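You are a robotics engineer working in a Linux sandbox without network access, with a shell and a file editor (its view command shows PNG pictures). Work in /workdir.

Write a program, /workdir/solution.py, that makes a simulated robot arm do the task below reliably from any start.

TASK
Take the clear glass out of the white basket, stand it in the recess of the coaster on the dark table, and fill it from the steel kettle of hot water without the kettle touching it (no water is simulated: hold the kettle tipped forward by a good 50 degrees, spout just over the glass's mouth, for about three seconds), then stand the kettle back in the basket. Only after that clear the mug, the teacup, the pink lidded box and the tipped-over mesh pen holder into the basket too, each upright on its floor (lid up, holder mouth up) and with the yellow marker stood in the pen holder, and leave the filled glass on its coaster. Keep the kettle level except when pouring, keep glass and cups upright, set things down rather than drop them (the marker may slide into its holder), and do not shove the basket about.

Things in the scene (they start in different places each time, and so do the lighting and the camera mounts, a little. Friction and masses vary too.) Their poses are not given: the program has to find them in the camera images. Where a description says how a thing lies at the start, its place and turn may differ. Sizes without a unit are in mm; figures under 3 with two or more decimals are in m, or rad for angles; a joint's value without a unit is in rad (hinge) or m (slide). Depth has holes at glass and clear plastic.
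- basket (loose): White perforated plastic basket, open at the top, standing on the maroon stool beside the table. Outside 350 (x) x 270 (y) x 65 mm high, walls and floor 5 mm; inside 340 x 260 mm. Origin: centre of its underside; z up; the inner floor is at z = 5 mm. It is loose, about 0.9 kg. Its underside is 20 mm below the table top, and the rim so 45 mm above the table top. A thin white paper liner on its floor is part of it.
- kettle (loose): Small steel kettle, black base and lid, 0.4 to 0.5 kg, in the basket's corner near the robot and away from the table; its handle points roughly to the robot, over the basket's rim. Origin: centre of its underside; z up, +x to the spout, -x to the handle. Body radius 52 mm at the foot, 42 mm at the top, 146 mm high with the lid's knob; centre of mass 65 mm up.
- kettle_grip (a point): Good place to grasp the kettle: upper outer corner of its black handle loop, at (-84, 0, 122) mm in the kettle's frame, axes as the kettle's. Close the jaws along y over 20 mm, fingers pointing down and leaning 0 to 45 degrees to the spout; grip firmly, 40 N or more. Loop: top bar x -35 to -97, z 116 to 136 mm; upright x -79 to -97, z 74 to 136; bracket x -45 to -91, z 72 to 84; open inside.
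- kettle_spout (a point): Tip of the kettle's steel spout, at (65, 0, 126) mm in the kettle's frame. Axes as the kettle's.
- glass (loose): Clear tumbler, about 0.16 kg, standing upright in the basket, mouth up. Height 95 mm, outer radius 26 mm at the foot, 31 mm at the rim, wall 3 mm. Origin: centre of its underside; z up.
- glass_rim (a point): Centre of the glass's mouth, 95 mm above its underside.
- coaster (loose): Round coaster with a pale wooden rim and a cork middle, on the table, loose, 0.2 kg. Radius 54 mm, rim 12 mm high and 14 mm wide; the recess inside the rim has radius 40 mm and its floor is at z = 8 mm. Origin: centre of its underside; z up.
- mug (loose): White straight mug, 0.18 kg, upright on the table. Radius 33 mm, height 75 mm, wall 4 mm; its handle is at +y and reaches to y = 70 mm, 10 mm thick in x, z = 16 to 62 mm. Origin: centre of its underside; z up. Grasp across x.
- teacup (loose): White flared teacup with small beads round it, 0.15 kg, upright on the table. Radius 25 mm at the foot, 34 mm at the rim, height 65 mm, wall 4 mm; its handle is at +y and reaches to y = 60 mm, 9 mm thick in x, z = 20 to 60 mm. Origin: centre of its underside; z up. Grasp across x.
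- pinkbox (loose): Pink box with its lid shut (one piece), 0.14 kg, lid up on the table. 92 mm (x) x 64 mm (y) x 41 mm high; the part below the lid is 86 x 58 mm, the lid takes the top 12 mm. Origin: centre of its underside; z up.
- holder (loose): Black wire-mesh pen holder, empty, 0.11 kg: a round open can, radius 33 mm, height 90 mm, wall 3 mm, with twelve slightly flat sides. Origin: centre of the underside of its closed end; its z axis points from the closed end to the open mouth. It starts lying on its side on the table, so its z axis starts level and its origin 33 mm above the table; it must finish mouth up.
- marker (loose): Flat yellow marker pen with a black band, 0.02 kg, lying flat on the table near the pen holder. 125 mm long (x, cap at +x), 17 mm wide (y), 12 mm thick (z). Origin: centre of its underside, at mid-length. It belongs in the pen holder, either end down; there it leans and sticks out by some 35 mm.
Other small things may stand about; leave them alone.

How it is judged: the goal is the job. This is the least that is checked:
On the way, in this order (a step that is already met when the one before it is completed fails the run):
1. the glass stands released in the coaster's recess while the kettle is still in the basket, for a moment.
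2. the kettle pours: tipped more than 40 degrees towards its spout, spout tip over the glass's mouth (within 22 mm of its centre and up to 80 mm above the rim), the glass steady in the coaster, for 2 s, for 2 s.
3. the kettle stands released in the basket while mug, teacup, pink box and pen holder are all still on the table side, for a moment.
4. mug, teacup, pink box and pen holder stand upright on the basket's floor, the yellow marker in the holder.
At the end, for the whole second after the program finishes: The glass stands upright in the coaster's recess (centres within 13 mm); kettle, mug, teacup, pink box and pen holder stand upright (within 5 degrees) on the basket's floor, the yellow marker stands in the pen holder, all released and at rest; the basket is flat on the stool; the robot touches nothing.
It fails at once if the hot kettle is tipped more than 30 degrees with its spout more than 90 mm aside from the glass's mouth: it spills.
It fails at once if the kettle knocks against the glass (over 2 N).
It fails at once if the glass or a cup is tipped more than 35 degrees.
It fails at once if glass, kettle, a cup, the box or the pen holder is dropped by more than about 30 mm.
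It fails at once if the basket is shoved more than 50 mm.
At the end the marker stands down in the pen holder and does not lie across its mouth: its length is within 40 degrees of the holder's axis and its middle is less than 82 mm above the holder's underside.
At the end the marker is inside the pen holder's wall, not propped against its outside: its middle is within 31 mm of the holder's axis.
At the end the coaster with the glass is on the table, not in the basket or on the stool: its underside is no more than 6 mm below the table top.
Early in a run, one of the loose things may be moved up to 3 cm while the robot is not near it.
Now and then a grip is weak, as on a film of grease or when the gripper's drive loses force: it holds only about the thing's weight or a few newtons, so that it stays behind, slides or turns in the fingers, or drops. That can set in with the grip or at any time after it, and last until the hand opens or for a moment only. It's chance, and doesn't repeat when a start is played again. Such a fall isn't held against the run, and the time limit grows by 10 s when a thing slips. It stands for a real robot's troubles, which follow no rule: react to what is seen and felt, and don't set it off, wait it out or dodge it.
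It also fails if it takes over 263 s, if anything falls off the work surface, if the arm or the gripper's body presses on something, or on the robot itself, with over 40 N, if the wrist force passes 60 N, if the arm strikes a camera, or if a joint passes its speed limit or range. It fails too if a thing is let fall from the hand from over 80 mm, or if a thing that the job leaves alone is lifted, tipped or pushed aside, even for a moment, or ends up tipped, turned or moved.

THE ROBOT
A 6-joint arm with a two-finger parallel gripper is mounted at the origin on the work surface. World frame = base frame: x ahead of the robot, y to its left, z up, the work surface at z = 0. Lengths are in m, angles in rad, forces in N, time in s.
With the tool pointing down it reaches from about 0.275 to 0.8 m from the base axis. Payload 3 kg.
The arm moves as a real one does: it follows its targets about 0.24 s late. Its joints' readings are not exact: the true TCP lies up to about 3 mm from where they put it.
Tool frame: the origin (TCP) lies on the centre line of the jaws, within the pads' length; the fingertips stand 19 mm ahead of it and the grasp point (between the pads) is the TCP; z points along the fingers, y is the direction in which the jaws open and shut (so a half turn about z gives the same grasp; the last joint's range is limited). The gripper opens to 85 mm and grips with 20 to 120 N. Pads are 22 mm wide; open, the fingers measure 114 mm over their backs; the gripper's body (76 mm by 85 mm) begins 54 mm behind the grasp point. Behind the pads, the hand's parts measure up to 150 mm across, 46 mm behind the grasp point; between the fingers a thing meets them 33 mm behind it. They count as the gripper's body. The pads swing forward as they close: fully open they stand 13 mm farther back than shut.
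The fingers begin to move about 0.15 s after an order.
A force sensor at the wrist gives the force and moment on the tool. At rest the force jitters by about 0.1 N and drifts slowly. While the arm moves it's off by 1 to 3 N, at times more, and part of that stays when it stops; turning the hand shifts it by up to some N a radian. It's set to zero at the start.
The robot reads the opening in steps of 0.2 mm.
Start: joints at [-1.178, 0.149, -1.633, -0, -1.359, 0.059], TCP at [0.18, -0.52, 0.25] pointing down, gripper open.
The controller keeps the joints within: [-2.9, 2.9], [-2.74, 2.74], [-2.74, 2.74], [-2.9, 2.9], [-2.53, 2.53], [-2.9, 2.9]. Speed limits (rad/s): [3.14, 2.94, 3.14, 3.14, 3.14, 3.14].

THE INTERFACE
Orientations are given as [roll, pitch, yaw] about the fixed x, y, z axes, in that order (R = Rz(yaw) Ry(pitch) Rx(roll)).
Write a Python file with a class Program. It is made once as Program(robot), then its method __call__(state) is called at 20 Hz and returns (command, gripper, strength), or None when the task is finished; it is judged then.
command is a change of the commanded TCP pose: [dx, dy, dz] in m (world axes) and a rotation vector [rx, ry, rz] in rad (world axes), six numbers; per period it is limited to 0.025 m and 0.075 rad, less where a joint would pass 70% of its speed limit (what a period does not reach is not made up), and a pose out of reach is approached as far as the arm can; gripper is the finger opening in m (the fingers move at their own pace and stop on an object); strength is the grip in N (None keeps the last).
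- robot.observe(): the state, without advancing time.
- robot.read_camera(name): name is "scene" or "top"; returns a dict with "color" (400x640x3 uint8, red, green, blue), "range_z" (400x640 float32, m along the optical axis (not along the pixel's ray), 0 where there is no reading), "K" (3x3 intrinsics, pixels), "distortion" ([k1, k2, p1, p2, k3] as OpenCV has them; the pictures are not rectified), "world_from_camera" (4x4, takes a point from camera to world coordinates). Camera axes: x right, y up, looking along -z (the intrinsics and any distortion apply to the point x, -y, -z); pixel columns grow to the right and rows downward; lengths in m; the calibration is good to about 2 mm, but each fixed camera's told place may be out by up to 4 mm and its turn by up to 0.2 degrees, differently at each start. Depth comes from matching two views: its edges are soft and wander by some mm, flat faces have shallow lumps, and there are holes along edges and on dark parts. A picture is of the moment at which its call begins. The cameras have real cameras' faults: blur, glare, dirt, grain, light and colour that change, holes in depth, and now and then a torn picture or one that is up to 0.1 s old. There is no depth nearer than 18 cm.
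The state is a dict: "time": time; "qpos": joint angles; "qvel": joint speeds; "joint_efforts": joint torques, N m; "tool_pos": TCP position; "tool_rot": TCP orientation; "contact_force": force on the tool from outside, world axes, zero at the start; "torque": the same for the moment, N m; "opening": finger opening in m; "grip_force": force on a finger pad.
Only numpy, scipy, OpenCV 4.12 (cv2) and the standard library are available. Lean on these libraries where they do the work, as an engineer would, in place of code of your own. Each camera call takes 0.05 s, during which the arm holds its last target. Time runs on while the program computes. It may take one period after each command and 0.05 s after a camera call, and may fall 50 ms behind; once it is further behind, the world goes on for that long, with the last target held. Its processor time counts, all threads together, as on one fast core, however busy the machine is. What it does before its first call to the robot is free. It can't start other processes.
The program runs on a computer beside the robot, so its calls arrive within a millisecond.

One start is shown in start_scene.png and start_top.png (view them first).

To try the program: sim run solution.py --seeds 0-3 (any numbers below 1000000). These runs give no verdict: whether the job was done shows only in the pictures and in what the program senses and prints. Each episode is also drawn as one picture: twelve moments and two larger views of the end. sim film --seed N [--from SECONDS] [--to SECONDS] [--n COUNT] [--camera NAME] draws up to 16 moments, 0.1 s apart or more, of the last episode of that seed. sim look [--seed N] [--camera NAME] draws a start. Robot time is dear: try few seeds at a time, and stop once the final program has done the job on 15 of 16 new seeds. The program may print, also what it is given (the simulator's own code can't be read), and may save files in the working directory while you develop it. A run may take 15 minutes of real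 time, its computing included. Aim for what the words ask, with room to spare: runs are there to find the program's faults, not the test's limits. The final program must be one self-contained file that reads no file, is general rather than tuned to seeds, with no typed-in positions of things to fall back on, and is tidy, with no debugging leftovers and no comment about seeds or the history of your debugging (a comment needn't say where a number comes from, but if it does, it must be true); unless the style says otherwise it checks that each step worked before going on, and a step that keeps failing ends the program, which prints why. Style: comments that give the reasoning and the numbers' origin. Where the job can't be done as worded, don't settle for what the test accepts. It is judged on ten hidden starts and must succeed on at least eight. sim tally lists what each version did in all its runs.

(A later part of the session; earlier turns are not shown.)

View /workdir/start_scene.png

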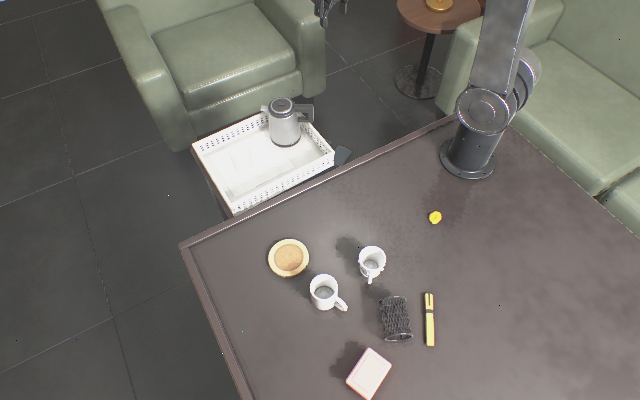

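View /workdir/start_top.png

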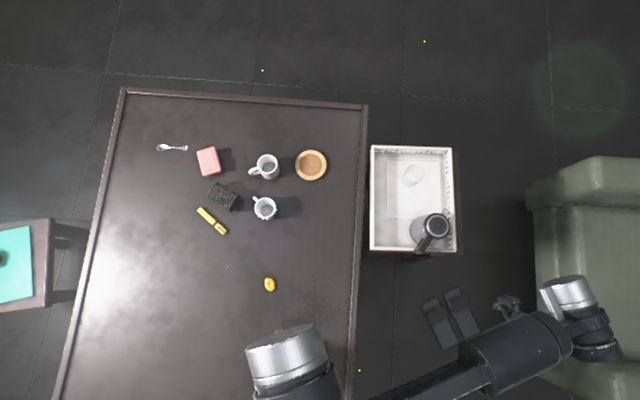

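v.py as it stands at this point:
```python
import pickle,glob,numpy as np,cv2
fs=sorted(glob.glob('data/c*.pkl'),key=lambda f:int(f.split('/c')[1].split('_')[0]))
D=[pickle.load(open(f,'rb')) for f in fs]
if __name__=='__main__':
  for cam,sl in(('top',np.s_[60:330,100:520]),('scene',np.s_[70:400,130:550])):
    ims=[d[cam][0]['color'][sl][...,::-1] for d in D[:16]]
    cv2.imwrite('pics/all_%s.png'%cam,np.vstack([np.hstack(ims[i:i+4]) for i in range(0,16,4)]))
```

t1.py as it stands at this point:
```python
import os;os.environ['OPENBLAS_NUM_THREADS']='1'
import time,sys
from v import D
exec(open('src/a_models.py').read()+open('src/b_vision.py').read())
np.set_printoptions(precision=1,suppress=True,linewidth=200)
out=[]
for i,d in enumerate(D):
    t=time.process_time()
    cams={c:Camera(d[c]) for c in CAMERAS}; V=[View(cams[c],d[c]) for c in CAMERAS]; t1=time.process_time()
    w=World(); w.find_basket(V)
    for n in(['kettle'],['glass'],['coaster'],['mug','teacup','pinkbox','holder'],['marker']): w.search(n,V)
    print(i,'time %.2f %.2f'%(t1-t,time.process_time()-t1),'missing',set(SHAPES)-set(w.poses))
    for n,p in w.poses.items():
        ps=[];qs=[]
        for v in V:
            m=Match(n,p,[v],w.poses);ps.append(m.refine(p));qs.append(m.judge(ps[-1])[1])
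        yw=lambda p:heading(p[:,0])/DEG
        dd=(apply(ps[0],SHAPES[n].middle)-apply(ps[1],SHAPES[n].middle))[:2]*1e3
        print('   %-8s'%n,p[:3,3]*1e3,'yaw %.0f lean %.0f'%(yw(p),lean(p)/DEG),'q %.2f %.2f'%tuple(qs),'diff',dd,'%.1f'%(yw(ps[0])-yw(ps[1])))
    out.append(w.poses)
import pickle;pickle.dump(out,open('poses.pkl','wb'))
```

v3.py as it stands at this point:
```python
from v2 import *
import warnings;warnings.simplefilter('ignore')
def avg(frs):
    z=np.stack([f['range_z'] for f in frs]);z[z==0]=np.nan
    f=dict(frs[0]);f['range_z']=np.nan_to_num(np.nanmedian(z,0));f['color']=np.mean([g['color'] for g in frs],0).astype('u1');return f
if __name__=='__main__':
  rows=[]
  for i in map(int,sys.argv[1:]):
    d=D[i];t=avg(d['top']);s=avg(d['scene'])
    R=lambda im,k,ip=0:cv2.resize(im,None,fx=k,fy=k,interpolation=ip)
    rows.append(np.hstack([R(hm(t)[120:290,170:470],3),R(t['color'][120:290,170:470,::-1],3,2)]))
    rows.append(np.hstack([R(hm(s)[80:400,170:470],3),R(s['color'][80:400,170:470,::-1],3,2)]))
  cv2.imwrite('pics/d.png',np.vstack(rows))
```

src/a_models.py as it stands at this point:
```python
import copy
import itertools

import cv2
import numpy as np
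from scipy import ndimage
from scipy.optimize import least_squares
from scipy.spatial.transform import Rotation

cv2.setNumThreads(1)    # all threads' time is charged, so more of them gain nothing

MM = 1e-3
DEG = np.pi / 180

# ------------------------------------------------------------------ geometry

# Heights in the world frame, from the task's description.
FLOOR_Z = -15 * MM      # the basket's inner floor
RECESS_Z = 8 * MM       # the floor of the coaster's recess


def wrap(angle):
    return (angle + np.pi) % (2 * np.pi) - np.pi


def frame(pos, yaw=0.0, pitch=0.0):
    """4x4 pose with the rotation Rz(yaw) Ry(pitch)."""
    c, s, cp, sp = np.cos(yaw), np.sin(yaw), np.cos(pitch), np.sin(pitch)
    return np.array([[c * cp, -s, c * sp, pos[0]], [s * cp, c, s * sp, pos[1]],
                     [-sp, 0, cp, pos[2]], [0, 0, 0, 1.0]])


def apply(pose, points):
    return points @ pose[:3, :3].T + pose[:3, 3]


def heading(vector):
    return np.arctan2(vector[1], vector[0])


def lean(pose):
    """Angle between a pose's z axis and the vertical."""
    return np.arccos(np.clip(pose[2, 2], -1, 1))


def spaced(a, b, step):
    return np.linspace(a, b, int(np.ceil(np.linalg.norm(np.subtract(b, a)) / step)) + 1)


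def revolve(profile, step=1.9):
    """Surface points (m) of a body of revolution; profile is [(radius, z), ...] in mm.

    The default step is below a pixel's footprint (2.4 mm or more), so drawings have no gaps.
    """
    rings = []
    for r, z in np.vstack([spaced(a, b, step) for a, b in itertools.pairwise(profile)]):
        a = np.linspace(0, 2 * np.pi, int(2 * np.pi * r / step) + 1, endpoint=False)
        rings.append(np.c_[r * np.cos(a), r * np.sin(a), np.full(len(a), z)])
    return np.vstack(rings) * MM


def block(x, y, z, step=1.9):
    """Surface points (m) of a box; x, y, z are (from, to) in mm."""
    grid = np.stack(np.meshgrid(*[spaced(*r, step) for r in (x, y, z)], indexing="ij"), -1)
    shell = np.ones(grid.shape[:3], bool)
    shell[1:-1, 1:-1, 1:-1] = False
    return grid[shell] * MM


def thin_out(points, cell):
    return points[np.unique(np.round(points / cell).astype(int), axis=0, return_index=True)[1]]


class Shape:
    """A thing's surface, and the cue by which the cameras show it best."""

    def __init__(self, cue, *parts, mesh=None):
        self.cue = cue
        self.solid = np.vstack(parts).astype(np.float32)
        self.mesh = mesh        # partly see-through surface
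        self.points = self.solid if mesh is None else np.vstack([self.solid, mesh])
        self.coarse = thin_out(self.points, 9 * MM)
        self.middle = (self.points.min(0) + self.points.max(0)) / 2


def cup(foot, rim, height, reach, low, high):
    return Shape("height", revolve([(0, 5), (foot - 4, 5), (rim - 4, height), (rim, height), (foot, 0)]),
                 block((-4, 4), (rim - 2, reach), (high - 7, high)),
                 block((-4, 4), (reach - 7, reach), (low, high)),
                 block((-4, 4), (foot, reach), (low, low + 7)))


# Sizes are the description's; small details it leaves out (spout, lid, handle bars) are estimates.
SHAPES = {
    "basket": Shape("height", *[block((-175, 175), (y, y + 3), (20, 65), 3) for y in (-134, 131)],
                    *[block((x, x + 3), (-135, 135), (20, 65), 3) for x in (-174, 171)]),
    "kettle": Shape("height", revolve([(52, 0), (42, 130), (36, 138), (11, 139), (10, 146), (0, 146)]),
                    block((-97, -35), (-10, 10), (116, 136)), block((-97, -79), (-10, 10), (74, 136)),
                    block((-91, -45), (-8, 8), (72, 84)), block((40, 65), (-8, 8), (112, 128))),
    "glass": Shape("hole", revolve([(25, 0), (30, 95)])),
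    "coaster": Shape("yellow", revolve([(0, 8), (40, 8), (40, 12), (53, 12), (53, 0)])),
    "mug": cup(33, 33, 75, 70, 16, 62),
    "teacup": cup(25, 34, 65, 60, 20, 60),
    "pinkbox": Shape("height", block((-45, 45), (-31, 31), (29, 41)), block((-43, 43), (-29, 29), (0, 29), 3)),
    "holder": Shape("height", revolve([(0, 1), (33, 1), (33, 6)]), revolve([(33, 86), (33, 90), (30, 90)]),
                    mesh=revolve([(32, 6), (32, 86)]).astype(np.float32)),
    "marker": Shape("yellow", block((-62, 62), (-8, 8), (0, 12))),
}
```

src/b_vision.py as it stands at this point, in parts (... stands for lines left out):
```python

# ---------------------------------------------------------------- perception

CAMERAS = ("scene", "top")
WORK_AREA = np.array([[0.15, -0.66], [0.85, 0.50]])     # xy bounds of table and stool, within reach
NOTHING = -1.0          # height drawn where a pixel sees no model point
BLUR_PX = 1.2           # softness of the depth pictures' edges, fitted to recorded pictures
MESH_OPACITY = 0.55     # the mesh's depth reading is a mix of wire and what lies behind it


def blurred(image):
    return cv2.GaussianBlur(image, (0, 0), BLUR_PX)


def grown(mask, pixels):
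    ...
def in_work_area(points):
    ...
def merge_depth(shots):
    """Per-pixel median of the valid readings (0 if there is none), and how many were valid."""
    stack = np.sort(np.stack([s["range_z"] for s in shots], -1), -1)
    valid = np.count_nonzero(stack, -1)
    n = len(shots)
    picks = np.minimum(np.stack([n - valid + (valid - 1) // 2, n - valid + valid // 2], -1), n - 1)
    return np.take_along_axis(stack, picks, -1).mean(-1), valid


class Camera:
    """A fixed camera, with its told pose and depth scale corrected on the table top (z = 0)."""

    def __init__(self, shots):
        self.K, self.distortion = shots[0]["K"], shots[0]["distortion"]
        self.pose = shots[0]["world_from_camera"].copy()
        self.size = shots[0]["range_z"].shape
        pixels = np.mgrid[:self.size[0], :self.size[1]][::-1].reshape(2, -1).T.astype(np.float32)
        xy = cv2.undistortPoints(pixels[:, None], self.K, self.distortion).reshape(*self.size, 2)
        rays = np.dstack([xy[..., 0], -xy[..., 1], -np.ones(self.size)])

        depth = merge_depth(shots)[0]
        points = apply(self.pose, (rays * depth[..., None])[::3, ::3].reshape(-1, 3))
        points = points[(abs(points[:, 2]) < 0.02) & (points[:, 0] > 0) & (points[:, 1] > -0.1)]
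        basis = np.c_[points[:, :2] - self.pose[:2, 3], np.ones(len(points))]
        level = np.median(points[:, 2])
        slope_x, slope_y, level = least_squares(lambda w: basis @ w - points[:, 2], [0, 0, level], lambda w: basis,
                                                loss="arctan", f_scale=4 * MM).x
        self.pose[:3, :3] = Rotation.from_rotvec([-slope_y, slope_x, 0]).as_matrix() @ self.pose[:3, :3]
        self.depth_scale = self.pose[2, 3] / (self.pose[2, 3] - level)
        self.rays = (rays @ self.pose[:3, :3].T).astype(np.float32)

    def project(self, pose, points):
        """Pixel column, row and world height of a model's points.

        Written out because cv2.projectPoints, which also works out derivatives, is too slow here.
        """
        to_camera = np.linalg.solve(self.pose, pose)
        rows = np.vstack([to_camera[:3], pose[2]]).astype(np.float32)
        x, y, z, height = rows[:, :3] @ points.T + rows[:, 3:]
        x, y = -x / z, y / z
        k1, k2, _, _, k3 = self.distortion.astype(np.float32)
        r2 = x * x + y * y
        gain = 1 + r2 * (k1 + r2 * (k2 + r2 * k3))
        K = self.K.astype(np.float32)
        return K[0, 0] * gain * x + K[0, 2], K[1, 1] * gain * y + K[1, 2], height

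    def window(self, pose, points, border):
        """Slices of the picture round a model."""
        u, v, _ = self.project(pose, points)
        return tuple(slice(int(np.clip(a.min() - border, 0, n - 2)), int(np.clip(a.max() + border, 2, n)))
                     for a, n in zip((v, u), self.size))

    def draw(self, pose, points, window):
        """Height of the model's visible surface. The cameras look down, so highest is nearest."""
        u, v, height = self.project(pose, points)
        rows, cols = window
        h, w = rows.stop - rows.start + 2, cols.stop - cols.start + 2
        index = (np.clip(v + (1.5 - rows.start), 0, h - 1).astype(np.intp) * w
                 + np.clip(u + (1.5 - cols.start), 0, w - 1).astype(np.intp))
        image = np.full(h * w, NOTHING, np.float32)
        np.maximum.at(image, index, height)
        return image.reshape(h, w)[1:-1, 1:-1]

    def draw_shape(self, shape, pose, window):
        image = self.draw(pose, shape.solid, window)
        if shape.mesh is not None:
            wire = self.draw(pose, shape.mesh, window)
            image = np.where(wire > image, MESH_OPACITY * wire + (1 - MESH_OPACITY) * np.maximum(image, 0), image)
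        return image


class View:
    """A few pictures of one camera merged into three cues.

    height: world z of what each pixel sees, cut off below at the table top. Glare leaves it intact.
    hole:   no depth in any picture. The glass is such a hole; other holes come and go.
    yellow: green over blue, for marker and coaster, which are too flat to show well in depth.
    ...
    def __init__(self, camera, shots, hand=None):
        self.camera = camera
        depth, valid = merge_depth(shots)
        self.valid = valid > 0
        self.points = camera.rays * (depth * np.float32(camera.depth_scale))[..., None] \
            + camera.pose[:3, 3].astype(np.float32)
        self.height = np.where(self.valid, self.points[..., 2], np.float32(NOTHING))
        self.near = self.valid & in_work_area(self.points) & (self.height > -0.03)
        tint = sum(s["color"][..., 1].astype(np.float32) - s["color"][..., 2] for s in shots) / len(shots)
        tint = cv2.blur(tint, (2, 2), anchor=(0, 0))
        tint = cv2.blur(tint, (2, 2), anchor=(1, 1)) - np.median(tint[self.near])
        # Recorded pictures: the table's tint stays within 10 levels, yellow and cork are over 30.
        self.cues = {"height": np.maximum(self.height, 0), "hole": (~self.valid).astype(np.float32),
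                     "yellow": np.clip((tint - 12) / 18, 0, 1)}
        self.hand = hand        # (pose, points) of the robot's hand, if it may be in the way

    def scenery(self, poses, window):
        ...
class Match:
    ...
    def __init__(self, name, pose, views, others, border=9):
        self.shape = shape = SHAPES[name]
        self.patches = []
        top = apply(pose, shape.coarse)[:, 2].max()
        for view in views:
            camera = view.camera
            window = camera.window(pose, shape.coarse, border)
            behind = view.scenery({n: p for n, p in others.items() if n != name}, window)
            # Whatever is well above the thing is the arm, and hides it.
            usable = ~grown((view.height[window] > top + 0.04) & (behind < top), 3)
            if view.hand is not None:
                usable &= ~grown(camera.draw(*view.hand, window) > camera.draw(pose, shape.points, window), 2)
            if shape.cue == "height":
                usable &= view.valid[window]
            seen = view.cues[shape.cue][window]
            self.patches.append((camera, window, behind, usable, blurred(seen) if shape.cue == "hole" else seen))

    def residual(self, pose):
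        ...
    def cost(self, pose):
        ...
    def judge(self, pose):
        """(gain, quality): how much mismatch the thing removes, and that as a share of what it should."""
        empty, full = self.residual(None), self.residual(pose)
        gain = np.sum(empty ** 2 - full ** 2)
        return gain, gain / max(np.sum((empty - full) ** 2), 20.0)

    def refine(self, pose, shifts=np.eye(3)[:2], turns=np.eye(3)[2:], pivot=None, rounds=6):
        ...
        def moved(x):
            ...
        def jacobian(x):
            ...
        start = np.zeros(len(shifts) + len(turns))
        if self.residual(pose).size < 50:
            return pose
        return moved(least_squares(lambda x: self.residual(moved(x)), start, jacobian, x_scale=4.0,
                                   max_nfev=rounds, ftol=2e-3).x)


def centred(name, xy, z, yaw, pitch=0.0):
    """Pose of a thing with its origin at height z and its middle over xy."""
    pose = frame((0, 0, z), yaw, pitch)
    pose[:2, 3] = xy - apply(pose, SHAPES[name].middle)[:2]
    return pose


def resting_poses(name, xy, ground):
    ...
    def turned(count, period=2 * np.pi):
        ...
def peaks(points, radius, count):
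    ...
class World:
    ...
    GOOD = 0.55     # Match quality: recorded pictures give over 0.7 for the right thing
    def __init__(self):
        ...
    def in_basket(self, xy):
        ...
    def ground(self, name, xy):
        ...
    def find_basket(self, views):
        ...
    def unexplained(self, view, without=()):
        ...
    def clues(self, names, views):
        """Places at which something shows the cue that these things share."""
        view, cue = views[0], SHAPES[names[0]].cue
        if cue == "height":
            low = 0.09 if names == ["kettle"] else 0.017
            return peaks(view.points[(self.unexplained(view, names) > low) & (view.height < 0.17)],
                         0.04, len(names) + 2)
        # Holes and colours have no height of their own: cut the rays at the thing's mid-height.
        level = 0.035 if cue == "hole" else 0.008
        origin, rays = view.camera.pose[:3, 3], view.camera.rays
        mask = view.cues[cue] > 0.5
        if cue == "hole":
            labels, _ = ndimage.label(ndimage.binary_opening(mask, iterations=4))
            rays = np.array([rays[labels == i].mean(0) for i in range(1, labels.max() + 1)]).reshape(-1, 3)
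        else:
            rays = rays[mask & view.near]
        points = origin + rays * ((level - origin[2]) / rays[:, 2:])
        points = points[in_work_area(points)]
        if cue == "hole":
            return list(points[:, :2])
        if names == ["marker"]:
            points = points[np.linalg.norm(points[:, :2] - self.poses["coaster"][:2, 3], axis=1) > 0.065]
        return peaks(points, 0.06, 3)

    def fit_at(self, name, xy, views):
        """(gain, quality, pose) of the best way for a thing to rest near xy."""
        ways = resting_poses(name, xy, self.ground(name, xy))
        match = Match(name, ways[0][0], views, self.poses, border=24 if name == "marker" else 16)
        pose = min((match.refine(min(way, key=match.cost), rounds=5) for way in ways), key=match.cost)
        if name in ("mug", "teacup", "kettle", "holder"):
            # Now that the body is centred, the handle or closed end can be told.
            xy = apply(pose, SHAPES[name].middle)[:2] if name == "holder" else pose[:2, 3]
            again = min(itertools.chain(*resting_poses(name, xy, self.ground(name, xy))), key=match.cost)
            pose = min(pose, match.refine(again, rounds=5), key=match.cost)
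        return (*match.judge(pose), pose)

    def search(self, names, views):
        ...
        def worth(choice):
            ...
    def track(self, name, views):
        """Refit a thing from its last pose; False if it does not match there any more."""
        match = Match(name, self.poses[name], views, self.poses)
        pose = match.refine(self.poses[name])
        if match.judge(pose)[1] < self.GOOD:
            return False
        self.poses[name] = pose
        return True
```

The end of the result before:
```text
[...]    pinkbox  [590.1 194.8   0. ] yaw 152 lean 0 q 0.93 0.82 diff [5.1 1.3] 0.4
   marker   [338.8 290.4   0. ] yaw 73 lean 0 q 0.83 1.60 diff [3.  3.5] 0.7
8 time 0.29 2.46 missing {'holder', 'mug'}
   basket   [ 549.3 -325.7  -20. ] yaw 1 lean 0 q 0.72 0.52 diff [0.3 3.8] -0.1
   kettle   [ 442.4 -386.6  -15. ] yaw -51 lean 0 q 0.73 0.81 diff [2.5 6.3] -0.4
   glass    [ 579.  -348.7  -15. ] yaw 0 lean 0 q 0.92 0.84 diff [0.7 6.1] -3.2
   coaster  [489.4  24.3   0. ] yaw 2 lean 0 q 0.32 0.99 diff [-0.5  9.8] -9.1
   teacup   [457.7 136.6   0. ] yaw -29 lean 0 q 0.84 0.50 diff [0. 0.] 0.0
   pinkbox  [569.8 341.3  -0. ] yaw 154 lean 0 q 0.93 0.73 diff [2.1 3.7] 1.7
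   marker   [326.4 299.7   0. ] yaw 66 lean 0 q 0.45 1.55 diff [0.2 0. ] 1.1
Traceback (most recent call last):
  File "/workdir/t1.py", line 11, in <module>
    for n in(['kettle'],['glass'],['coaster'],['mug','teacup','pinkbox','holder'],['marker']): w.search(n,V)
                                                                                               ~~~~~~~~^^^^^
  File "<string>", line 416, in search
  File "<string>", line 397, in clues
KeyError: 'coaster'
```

```bash
cd /workdir; cat > t2.py <<'E'
import os;os.environ['OPENBLAS_NUM_THREADS']='1'
import time,sys
from v import D
exec(open('src/a_models.py').read()+open('src/b_vision.py').read())
World.GOOD=0.0
col=lambda h:cv2.applyColorMap(np.clip(h/.09*255,0,255).astype('u1'),cv2.COLORMAP_TURBO)
rows=[];ys=[]
for i,d in enumerate(D):
    cams={c:Camera(d[c]) for c in CAMERAS}; V=[View(cams[c],d[c]) for c in CAMERAS]
    ys.append(np.hstack([V[0].cues['yellow'][150:,200:500],V[1].cues['yellow'][80:330,150:400]]))
    if i>3:continue
    w=World(); w.find_basket(V)
    w.search(['kettle'],V);w.search(['mug','teacup','pinkbox','holder'],V)
    for v in V:
      r=[]
      for n in('mug','teacup','holder','kettle'):
        p=w.poses[n];u,vv,_=v.camera.project(p,SHAPES[n].middle[None]);u,vv=int(u[0]),min(int(vv[0]),370);win=(slice(vv-28,vv+28),slice(u-28,u+28))
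        k=.6 if n=='kettle' else 1
        r+=[col(k*v.cues['height'][win]),col(k*blurred(np.maximum(v.scenery(w.poses,win),0)))]
      rows.append(np.hstack(r))
cv2.imwrite('pics/d.png',cv2.resize(np.vstack(rows),None,fx=3.5,fy=3.5,interpolation=0))
cv2.imwrite('pics/d2.png',np.vstack([np.hstack(ys[i:i+4]) for i in range(0,16,4)])*255)
E
python3 t2.py
```

View /workdir/pics/d.png

View /workdir/pics/d2.png

```text
[ WARN:0@13.944] global loadsave.cpp:1063 imwrite_ Unsupported depth image for selected encoder is fallbacked to CV_8U.
```

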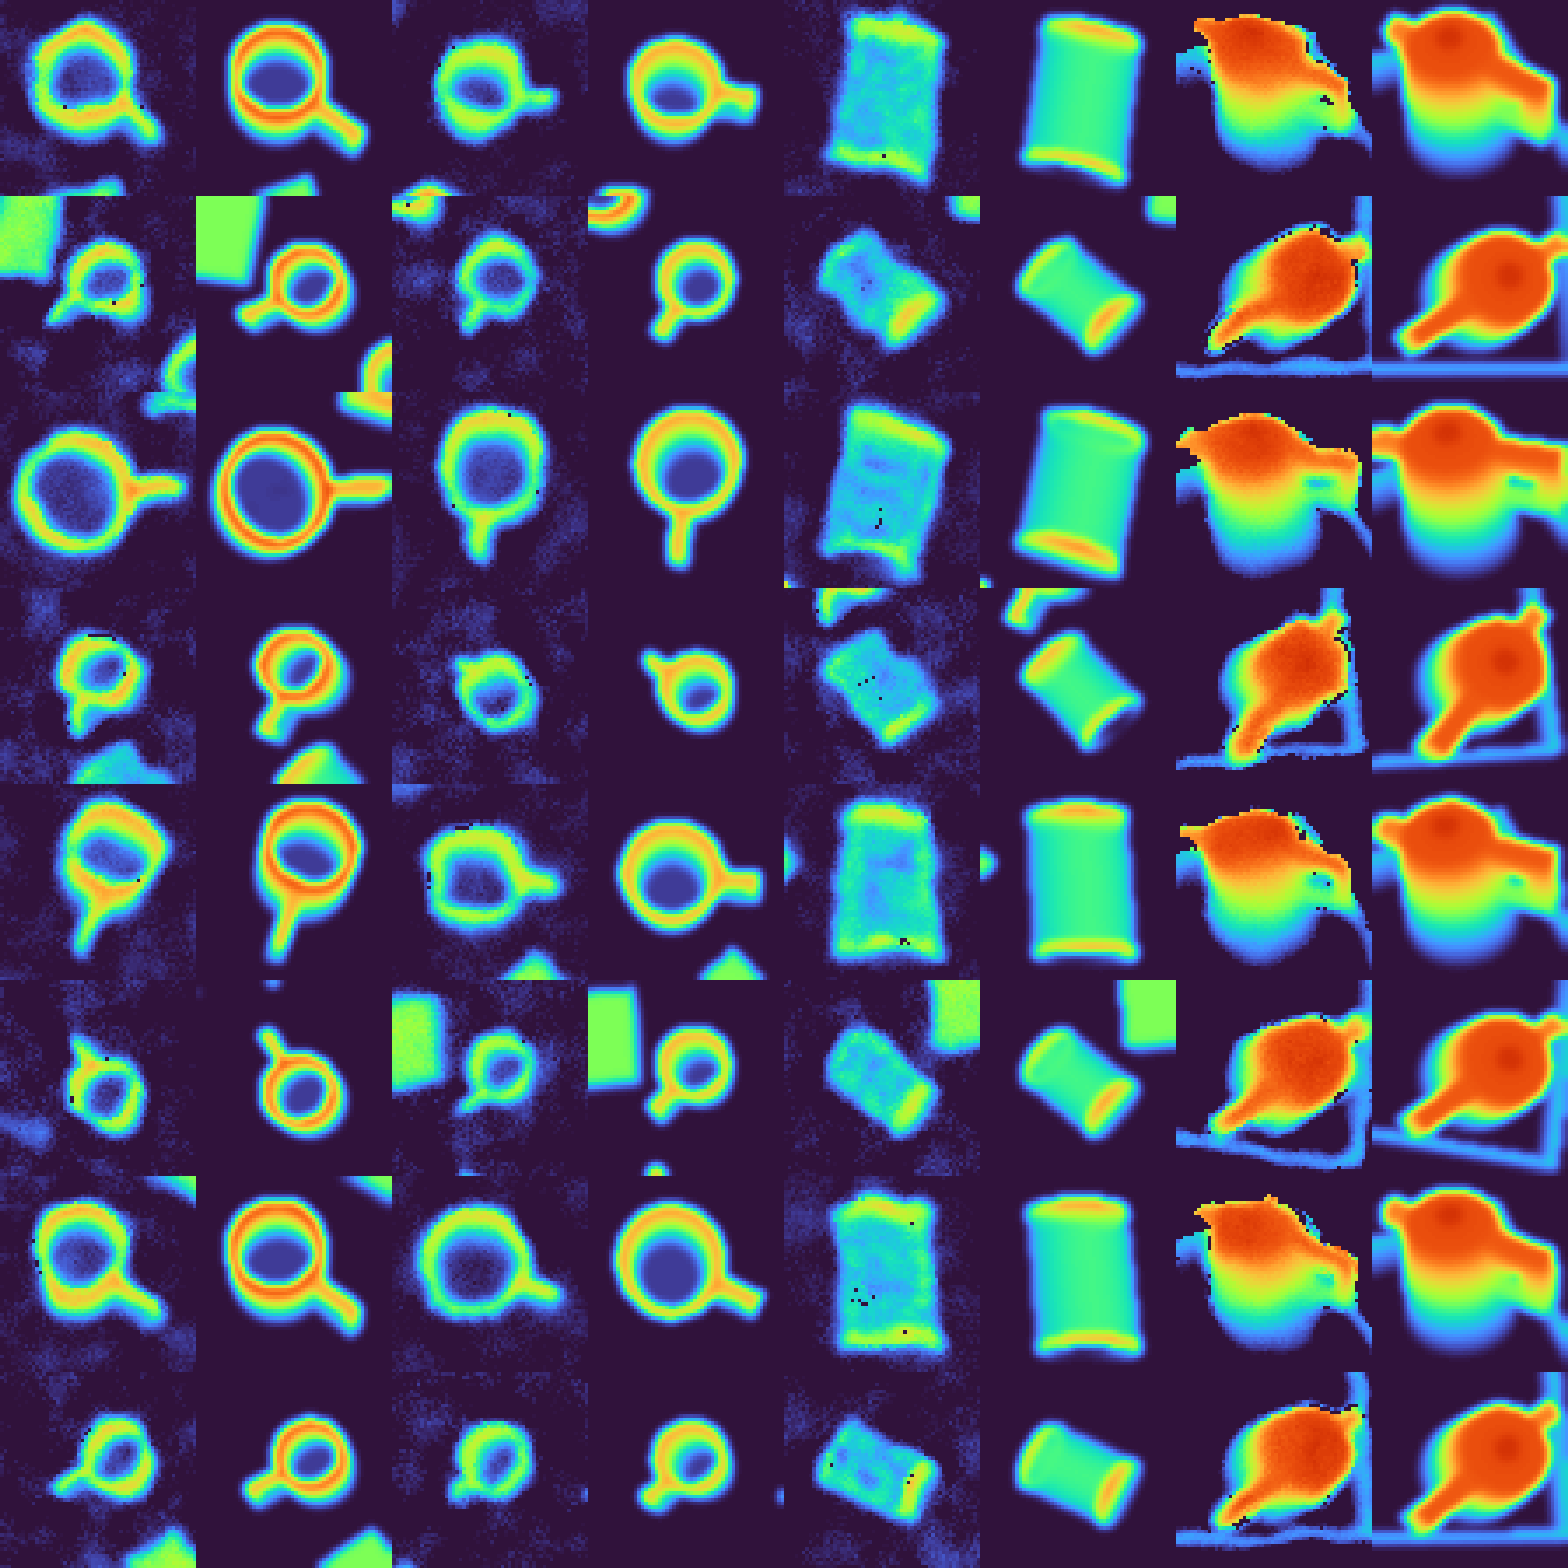

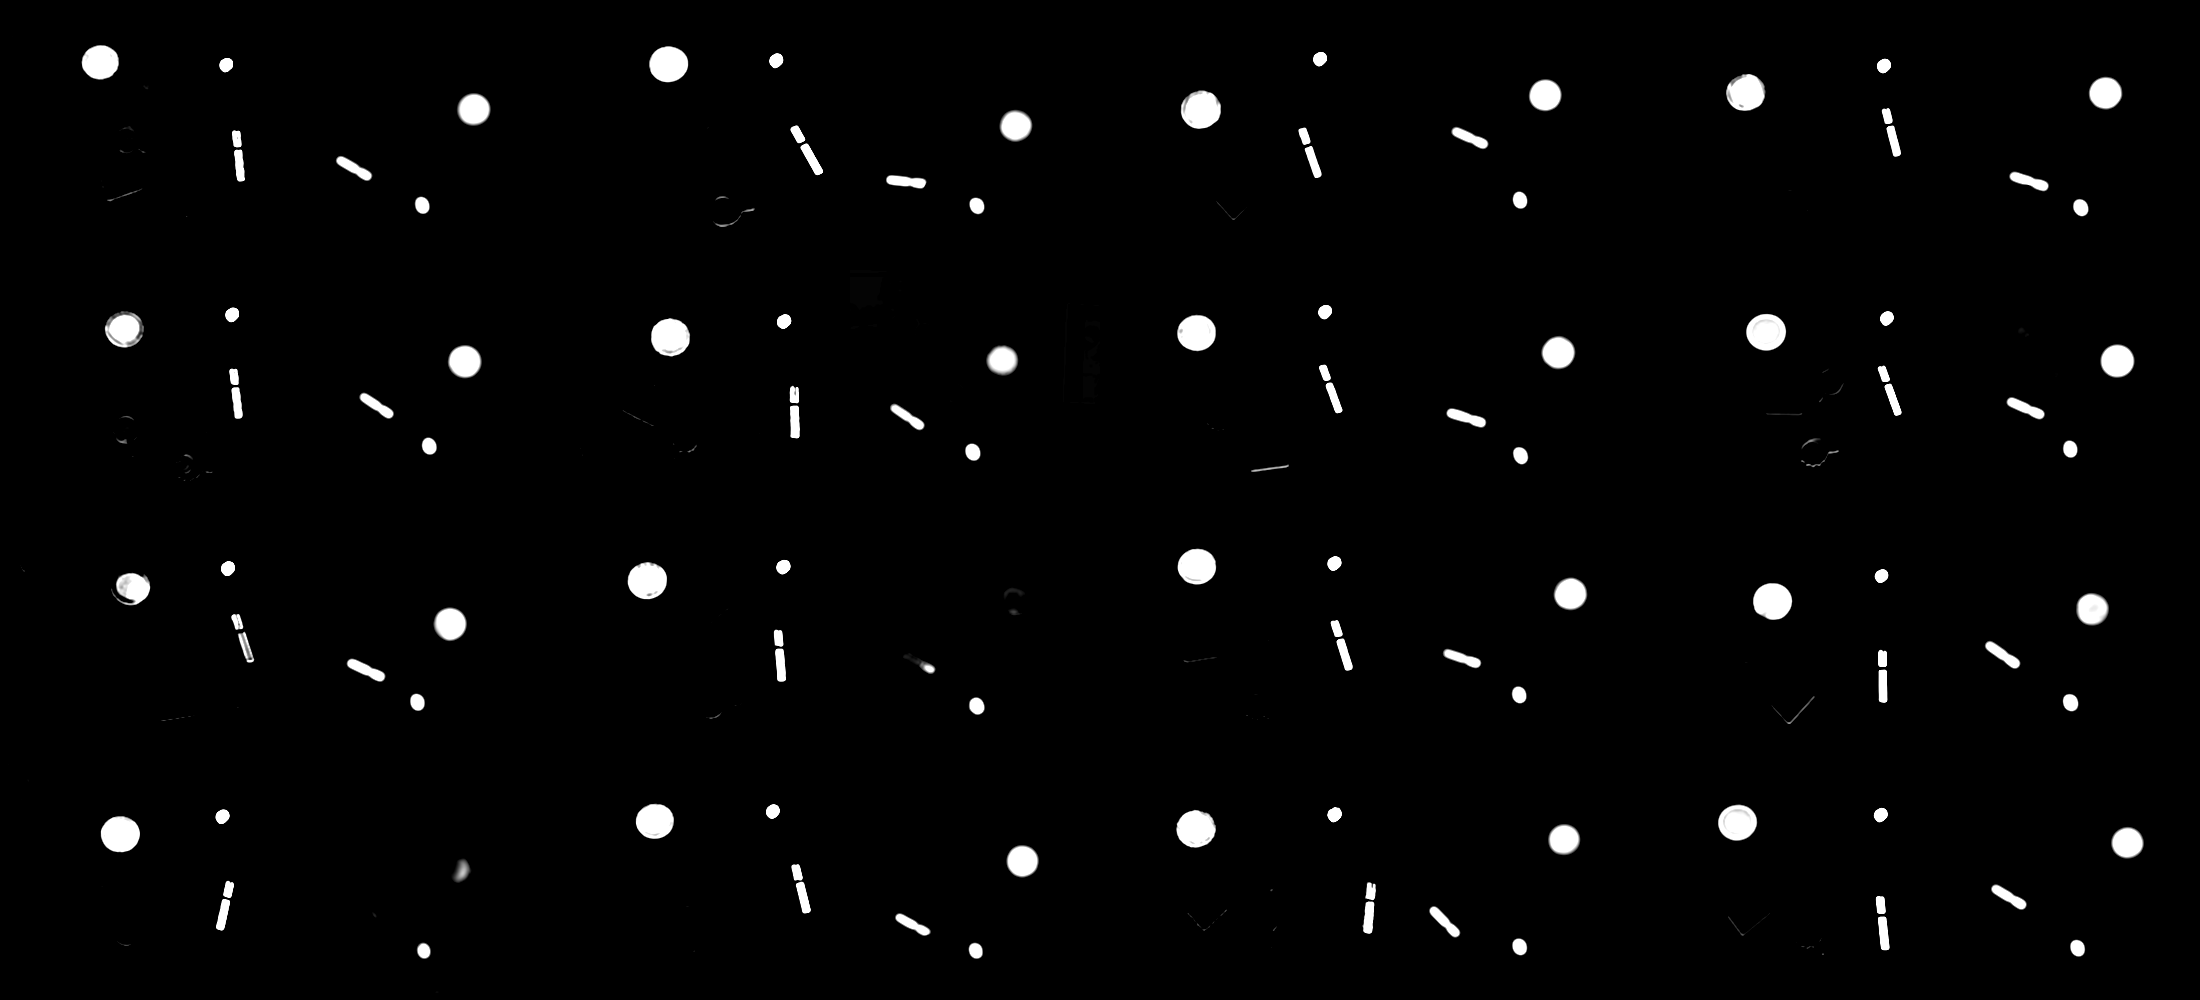

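```bash
cd /workdir; python3 - <<'E'
s=open('src/a_models.py').read()
s=s.replace('''    """Surface points (m) of a box; x, y, z are (from, to) in mm."""
    grid = np.stack(np.meshgrid(*[spaced(*r, step) for r in (x, y, z)], indexing="ij"), -1)
''','''    """Surface points (m) of a box; x, y, z are (from, to) in mm. The sides are set in by INSET."""
    ranges = [(x[0] + INSET, x[1] - INSET), (y[0] + INSET, y[1] - INSET), z]
    grid = np.stack(np.meshgrid(*[spaced(*r, step) for r in ranges], indexing="ij"), -1)
''')
s=s.replace('''def revolve(''','''# A drawn point fills its whole pixel, which fattens outlines by half a pixel, so models are this
# much (mm) slimmer than the things.
INSET = 1.5


def revolve(''')
s=s.replace("        a = np.linspace(0, 2","        r = max(r - INSET, 0)\n        a = np.linspace(0, 2")
a=s.index('def cup(')
s=s[:a]+'''def cup(foot, rim, height, reach, low, high):
    return Shape("height", revolve([(0, 5), (foot, 5), (rim, height)]), revolve([(foot, 0), (foot, 5)]),
                 block((-4.5, 4.5), (rim - 3, reach), (high - 7, high - 2)),
                 block((-4.5, 4.5), (reach - 8, reach), (low, high - 2)),
                 block((-4.5, 4.5), (foot, reach), (low, low + 7)))


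# Sizes are the description's; details it leaves out (spout, lid, bars, bands) are judged from pictures.
SHAPES = {
    "basket": Shape("height", *[block((-175, 175), (y, y + 5), (20, 65), 2.5) for y in (-135, 130)],
                    *[block((x, x + 5), (-135, 135), (20, 65), 2.5) for x in (-175, 170)]),
    "kettle": Shape("height", revolve([(52, 0), (42, 130), (36, 138), (11, 139), (10, 146), (0, 146)]),
                    block((-97, -35), (-10, 10), (116, 136)), block((-97, -79), (-10, 10), (74, 136)),
                    block((-91, -45), (-8, 8), (72, 84)), block((38, 65), (-8, 8), (112, 128))),
    "glass": Shape("hole", revolve([(26, 0), (31, 95)])),
    "coaster": Shape("pale", revolve([(0, 8), (42, 8), (42, 12), (54, 12), (54, 0)])),
    "mug": cup(33, 33, 75, 70, 16, 62),
    "teacup": cup(25, 34, 65, 60, 20, 60),
    "pinkbox": Shape("height", block((-46, 46), (-32, 32), (29, 41)), block((-43, 43), (-29, 29), (0, 29), 3)),
    "holder": Shape("height", revolve([(0, 1.5), (33, 1.5), (33, 5)]), revolve([(33, 87), (33, 88.5)]),
                    mesh=revolve([(33, 5), (33, 87)]).astype(np.float32)),
    "marker": Shape("pale", block((-62.5, 62.5), (-8.5, 8.5), (0, 12))),
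}
'''
open('src/a_models.py','w').write(s)
E
cat > t3.py <<'E'
import os;os.environ['OPENBLAS_NUM_THREADS']='1'
import time,sys
from v import D
exec(open('src/a_models.py').read()+open('src/b_vision.py').read())
np.set_printoptions(precision=2,suppress=True,linewidth=200)
World.GOOD=0.0;MESH_OPACITY=.45
S=[];crops=[]
for i,d in enumerate(D):
    cams={c:Camera(d[c]) for c in CAMERAS}; V=[View(cams[c],d[c]) for c in CAMERAS]
    w=World(); w.find_basket(V)
    w.search(['kettle'],V);w.search(['mug','teacup','pinkbox','holder'],V)
    p=w.poses['holder'];mid=apply(p,SHAPES['holder'].middle);yaw=heading(p[:,2])
    if np.cos(yaw-.6)<0: yaw+=np.pi;print(i,'flipped')
    S.append((w,V,mid,yaw))
    r=[]
    for v,c in zip(V,CAMERAS):
        u,vv,_=v.camera.project(p,SHAPES['holder'].middle[None]);u,vv=int(u[0]),min(int(vv[0]),370);win=(slice(vv-30,vv+30),slice(u-30,u+30))
        r+=[np.mean([f['color'][win][...,::-1] for f in d[c]],0).astype('u1'),cv2.applyColorMap(np.clip(v.cues['height'][win]/.07*255,0,255).astype('u1'),cv2.COLORMAP_TURBO)]
    crops.append(np.hstack(r))
cv2.imwrite('pics/d.png',cv2.resize(np.vstack([np.hstack(crops[i:i+2]) for i in range(0,16,2)]),None,fx=3.5,fy=3.5,interpolation=2))
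print(np.array([wrap(s[3])/DEG for s in S]))
def ev(label):
    c=[]
    for w,V,mid,yaw in S:
        m=Match('holder',w.poses['holder'],V,w.poses)
        c.append([m.cost(m.refine(centred('holder',mid[:2],.033,yaw+f,np.pi/2))) for f in(0,np.pi)])
    c=np.array(c);print(label,c[:,0].mean().round(1),np.sort(c[:,1]/c[:,0])[:8])
for BLUR_PX in(1.0,1.2,1.4,1.6):
    print(BLUR_PX,[round(np.mean([Match(n,w.poses[n],V,w.poses).cost(w.poses[n]) for w,V,_,_ in S]),1) for n in('mug','teacup','pinkbox','kettle')])
BLUR_PX=1.3
for MESH_OPACITY in(.35,.42,.5): ev(MESH_OPACITY)
MESH_OPACITY=.42
for a,b in((1.5,88.5),(3,88.5),(5,88.4),(8,87),(5,84),(8,84)):
    SHAPES['holder']=Shape("height", revolve([(0, 1.5), (33, 1.5), (33, a)]), revolve([(33, b), (33, 88.5)]),mesh=revolve([(33, 2), (33, 87)]).astype(np.float32));ev((a,b))
E
python3 t3.py
```

View /workdir/pics/d.png

```text
[50.05 41.44 56.82 59.04 60.07 85.28 49.09 29.68 63.75 40.56 37.19 38.31 39.65 45.16 85.05 49.27]
1.0 [np.float64(291.4), np.float64(243.1), np.float64(143.7), np.float64(549.4)]
1.2 [np.float64(248.0), np.float64(209.3), np.float64(126.8), np.float64(526.2)]
1.4 [np.float64(220.5), np.float64(187.5), np.float64(114.6), np.float64(522.8)]
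1.6 [np.float64(207.7), np.float64(176.1), np.float64(106.8), np.float64(537.6)]
0.35 226.2 [1.17 1.28 1.41 1.44 1.44 1.49 1.51 1.52]
0.42 183.8 [1.16 1.39 1.43 1.47 1.52 1.53 1.66 1.68]
0.5 203.1 [1.09 1.3  1.36 1.41 1.44 1.5  1.52 1.55]
(1.5, 88.5) 192.8 [1.12 1.36 1.38 1.39 1.43 1.49 1.59 1.6 ]
(3, 88.5) 191.6 [1.14 1.39 1.41 1.43 1.44 1.48 1.61 1.64]
(5, 88.4) 194.2 [1.19 1.39 1.4  1.4  1.48 1.52 1.64 1.66]
(8, 87) 196.7 [1.23 1.28 1.4  1.49 1.59 1.61 1.63 1.67]
(5, 84) 189.1 [1.   1.31 1.32 1.38 1.4  1.44 1.44 1.52]
(8, 84) 201.7 [1.07 1.29 1.34 1.37 1.38 1.49 1.52 1.58]
```

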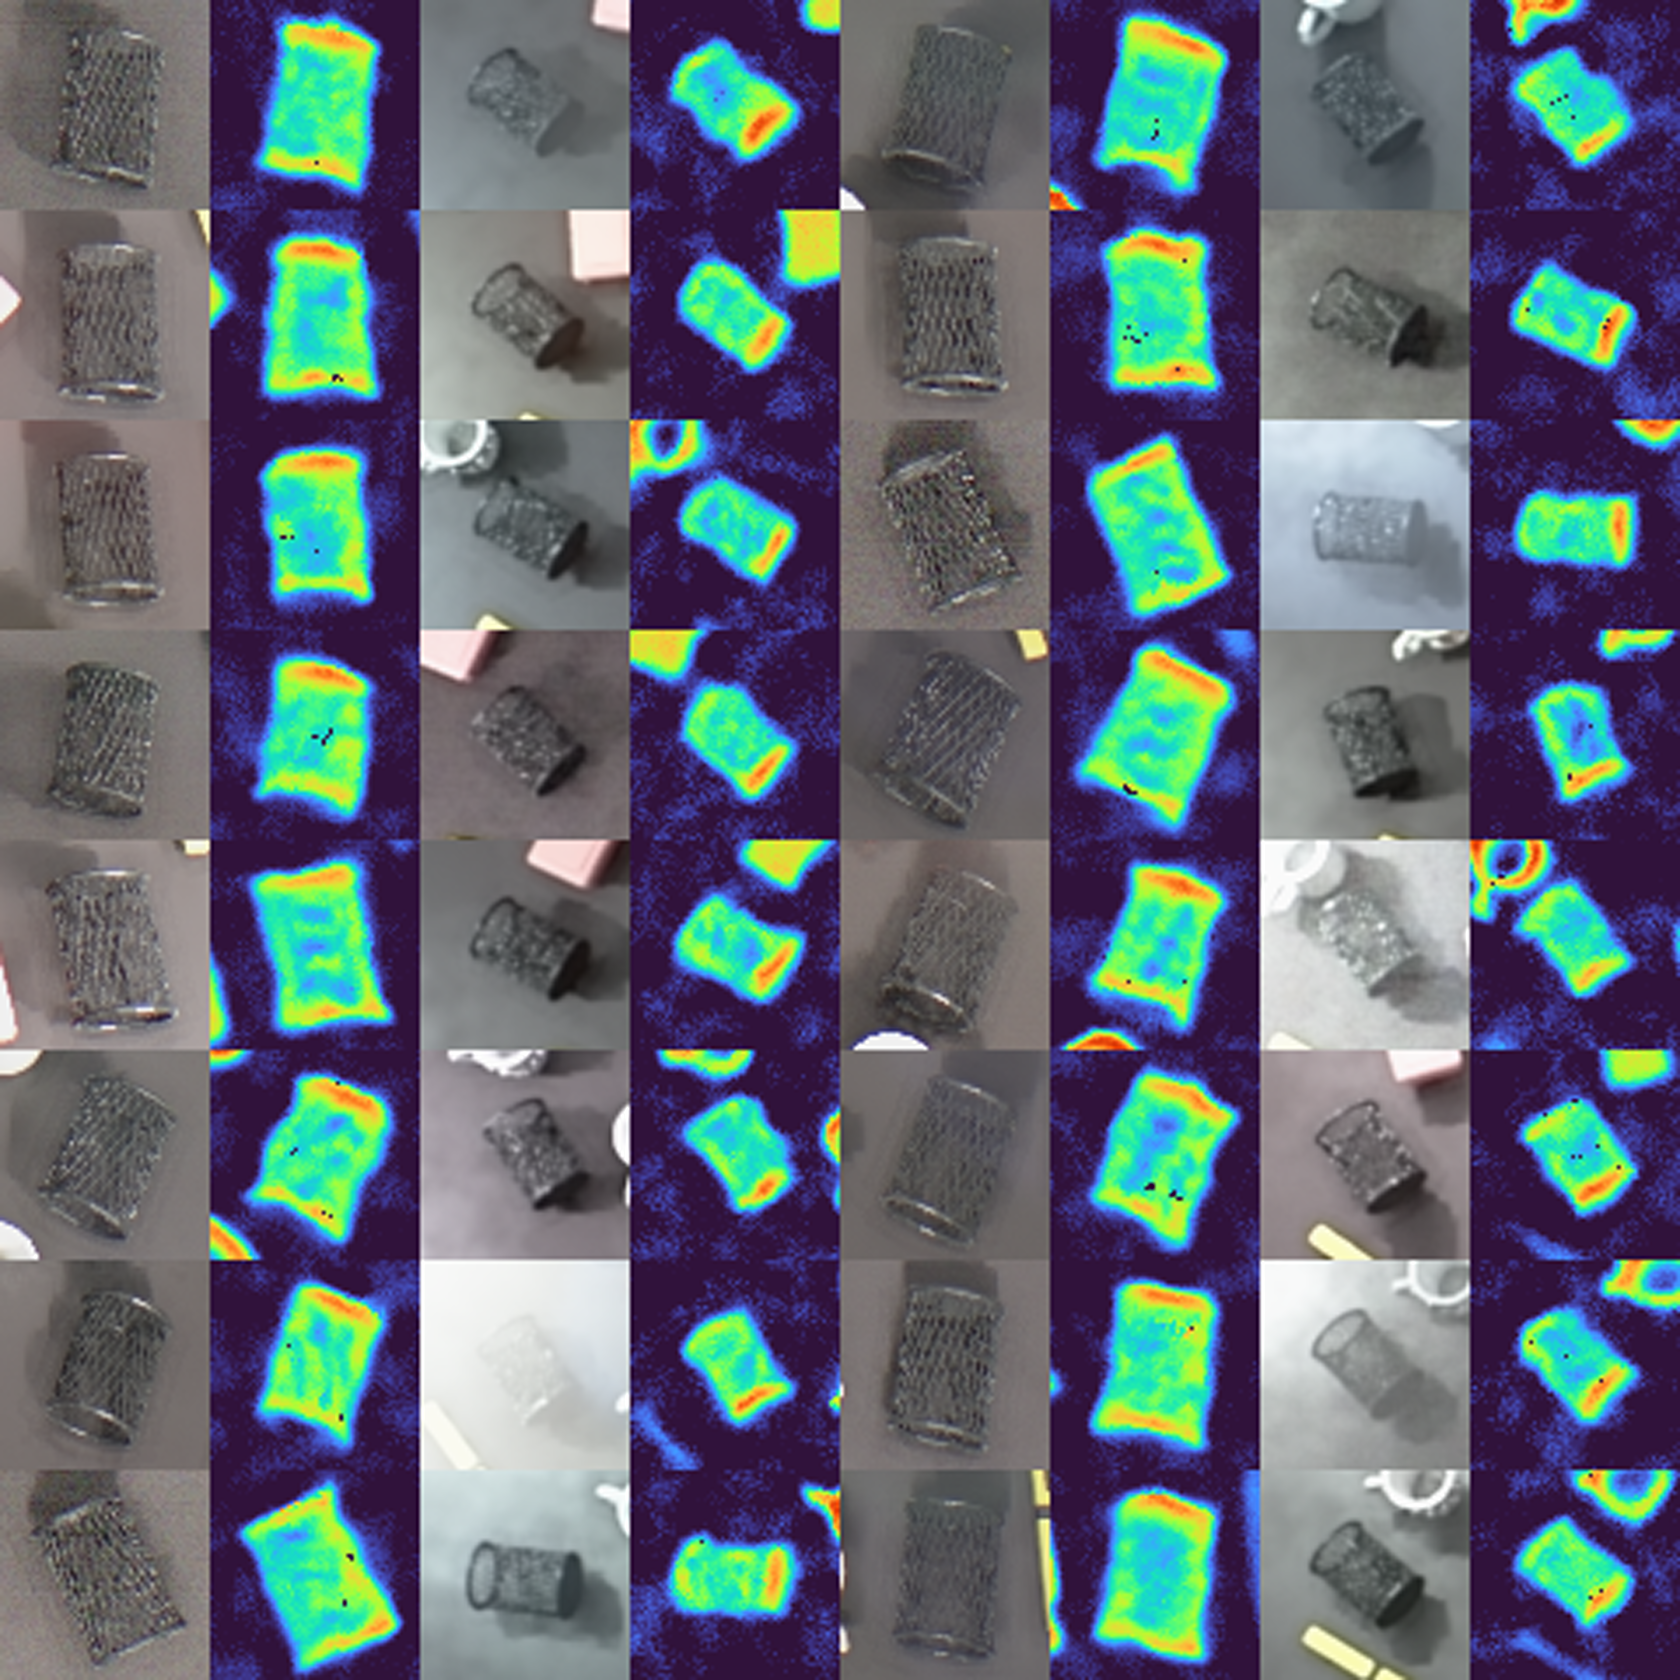

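```bash
cd /workdir; python3 - <<'E'
s=open('src/b_vision.py').read()
s=s.replace("BLUR_PX = 1.2 ","BLUR_PX = 1.5 ").replace("MESH_OPACITY = 0.55     # the mesh's depth reading is a mix of wire and what lies behind it","MESH_OPACITY = 0.42     # the mesh's depth is a mix of wire and what lies behind it; fitted likewise")
a=s.index("        tint = sum(");b=s.index("        self.hand = hand")
s=s[:a]+'''        colour = cv2.GaussianBlur(sum(s["color"].astype(np.float32) for s in shots) / len(shots), (3, 3), 0)
        green = np.ascontiguousarray(colour[..., 1])
        tint = green - colour[..., 2]
        # In recorded pictures the table's tint stays within 12 levels; yellow and cork are over 30.
        self.yellow = np.clip((tint - np.median(tint[self.near]) - 12) / 18, 0, 1)
        backdrop = cv2.morphologyEx(green, cv2.MORPH_OPEN, np.ones((41, 41), np.uint8))
        bleached = np.clip((green - backdrop - 35) / 40, 0, 1) * (green > 200) * (abs(self.height - 0.008) < 0.012)
        self.cues = {"height": np.maximum(self.height, 0), "hole": (~self.valid).astype(np.float32),
                     "pale": np.maximum(self.yellow, bleached)}
'''+s[b:]
s=s.replace("    yellow: green over blue, for marker and coaster, which are too flat to show well in depth.","    pale:   yellowish, or flat and bleached by over-exposure. Marker and coaster are too flat for depth.")
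s=s.replace('''            seen = view.cues[shape.cue][window]
''','''            seen = view.cues[shape.cue][window]
            if shape.cue == "pale":
                seen = np.where(grown(behind > 0.02, 3), view.yellow[window], seen)     # white things are not it
''')
s=s.replace('''        """(gain, quality): how much mismatch the thing removes, and that as a share of what it should."""
        empty, full = self.residual(None), self.residual(pose)
        gain = np.sum(empty ** 2 - full ** 2)
        return gain, gain / max(np.sum((empty - full) ** 2), 20.0)
''','''        """(gain, quality): the mismatch that the thing removes, and its share of the mismatch round about."""
        empty, full = self.residual(None), self.residual(pose)
        covered = np.repeat(1, len(empty))
        gain = np.sum(empty ** 2 - full ** 2)
        return gain, gain / max(np.sum((empty - full) ** 2), 20.0)
''') if 0 else s
s=s.replace('''        match = Match(name, ways[0][0], views, self.poses, border=24 if name == "marker" else 16)
''','''        match = Match(name, ways[0][0], undazzled(name, ways[0][0], views), self.poses,
                      border=24 if name == "marker" else 16)
''')
s=s.replace('''        match = Match(name, self.poses[name], views, self.poses)
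''','''        match = Match(name, self.poses[name], undazzled(name, self.poses[name], views), self.poses)
''')
s=s.replace('''def centred(''','''def undazzled(name, pose, views):
    """The views in which glare has not wiped out a thing's cue."""
    if SHAPES[name].cue != "pale":
        return views
    glare = [v.backdrop[v.camera.window(pose, SHAPES[name].coarse, 4)].max() for v in views]
    return [v for v, g in zip(views, glare) if g <= max(min(glare), GLARE)]


def centred(''')
s=s.replace("        backdrop = cv2.morph","        self.backdrop = cv2.morph").replace("green - backdrop","green - self.backdrop")
s=s.replace("MESH_OPACITY = 0.42","GLARE = 190             # grey level of the table beyond which pale things no longer stand out\nMESH_OPACITY = 0.42")
s=s.replace('''        mask = view.cues[cue] > 0.5
        if cue == "hole":
            labels, _ = ndimage.label(ndimage.binary_opening(mask, iterations=4))''','''        if cue == "hole":
            labels, _ = ndimage.label(ndimage.binary_opening(~view.valid, iterations=4))''').replace("rays[mask & view.near]","rays[(view.yellow > 0.5) & view.near]")
open('src/b_vision.py','w').write(s)
s=open('t1.py').read()
s=s.replace("        print('   %-8s'%n","        R.setdefault(n,[]).append((i,*dd,*qs,wrap(yw(ps[0])*DEG-yw(ps[1])*DEG)/DEG,*p[:2,3]*1e3,yw(p)))\n        0 and print('   %-8s'%n").replace("out=[]","out=[];R={}")
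s+='''
np.set_printoptions(precision=2)
R={n:np.array(r) for n,r in R.items()}
M=np.array([np.median([r[r[:,0]==i][0,1:3] for r in R.values() if (r[:,0]==i).any()],0) for i in range(16)]);print('common',M.T,M.std(0))
for n,r in R.items():
    e=r[:,1:3]-M[r[:,0].astype(int)];print('%-8s'%n,'bias',e.mean(0),'sd',e.std(0),'max',abs(e).max(0),'qmin',r[:,3:5].min(0),'qmed',np.median(r[:,3:5],0),'yaw %.1f'%abs(r[:,5]).max(),'range',r[:,6:].min(0).round(),r[:,6:].max(0).round())
'''
open('t1.py','w').write(s)
E
python3 t1.py; sed 's/\[-slope_y, slope_x, 0\]/[0,0,0]/;s/(self.pose\[2, 3\] - level)/(self.pose[2,3]-np.median(points[:,2]))/' src/b_vision.py > /tmp/b.py; sed 's#src/b_vision.py#/tmp/b.py#' t1.py > t1b.py; python3 t1b.py | grep -A2 common
```

```text
0 time 0.44 2.43 missing set()
1 time 0.37 2.99 missing set()
2 time 0.42 2.90 missing set()
3 time 0.37 2.75 missing set()
4 time 0.36 2.50 missing set()
5 time 0.40 2.74 missing set()
6 time 0.38 2.74 missing set()
7 time 0.37 2.58 missing set()
8 time 0.35 2.63 missing set()
9 time 0.37 3.00 missing set()
10 time 0.41 2.39 missing set()
11 time 0.36 2.51 missing set()
12 time 0.38 2.64 missing set()
13 time 0.42 2.38 missing set()
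14 time 0.33 2.22 missing set()
15 time 0.37 2.51 missing set()
common [[-4.85  1.55  1.66 -1.1  -0.1   3.19  3.61  3.51  1.7  -6.31 -0.42  1.47  0.92 -4.    2.69 -2.81]
 [-3.1  -1.99  1.2   0.66  3.87  2.06 -0.66  2.66  4.95 -0.32  6.05  4.19  0.   -2.3  -3.14 -1.05]] [2.98 2.81]
basket   bias [ 0.45 -0.09] sd [1.73 1.08] max [4.86 2.72] qmin [0.67 0.45] qmed [0.75 0.59] yaw 0.6 range [ 526. -337.   -6.] [ 561. -319.    5.]
kettle   bias [ 1.   -0.05] sd [1.29 1.38] max [4.31 3.05] qmin [0.82 0.87] qmed [0.9  0.98] yaw 1.7 range [ 425. -393.  -59.] [ 459. -356.  -37.]
glass    bias [-0.4   0.53] sd [0.94 0.91] max [2.13 2.12] qmin [0.94 0.81] qmed [0.95 0.84] yaw 13.3 range [ 556. -367.  -20.] [ 647. -275.   18.]
coaster  bias [-0.65  0.22] sd [0.95 0.82] max [2.09 1.91] qmin [0.92 0.33] qmed [1.   1.05] yaw 12.5 range [490. -58.  -4.] [607.  77.   4.]
mug      bias [ 0.34 -0.6 ] sd [1.71 1.07] max [3.35 2.27] qmin [0.94 0.65] qmed [1.08 0.81] yaw 3.4 range [441.  89. -59.] [659. 375. 129.]
teacup   bias [0.03 0.18] sd [1.45 1.5 ] max [3.34 2.92] qmin [0.8 0.6] qmed [1.05 0.79] yaw 8.8 range [416.  91. -40.] [671. 391.  62.]
pinkbox  bias [0.64 0.74] sd [1.01 1.42] max [2.75 3.42] qmin [0.89 0.72] qmed [1.   0.87] yaw 5.2 range [427. 107. -10.] [681. 369. 163.]
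holder   bias [-0.71 -0.62] sd [1.41 1.33] max [3.42 4.05] qmin [0.95 0.7 ] qmed [1.1  0.91] yaw 6.1 range [410. 241.  30.] [512. 372.  86.]
marker   bias [-0.65 -0.12] sd [0.94 1.72] max [2.43 4.03] qmin [ 0.96 -0.98] qmed [1.14 1.89] yaw 3.3 range [299. 289.  42.] [415. 380.  81.]
common [[-8.74  3.69  1.17 -4.81 -0.1   0.46  3.42 -0.15  2.72 -6.39  2.22  1.55  2.07 -4.43  1.46 -0.  ]
 [-2.02 -5.94  1.87  4.77  2.43 -0.28  2.2   1.35  0.62  1.91  3.96 -1.   -0.15 -1.55  0.37 -1.13]] [3.59 2.49]
basket   bias [0.6  0.05] sd [1.89 1.11] max [3.9  2.57] qmin [0.56 0.38] qmed [0.73 0.54] yaw 1.0 range [ 526. -335.   -6.] [ 562. -319.    5.]
```

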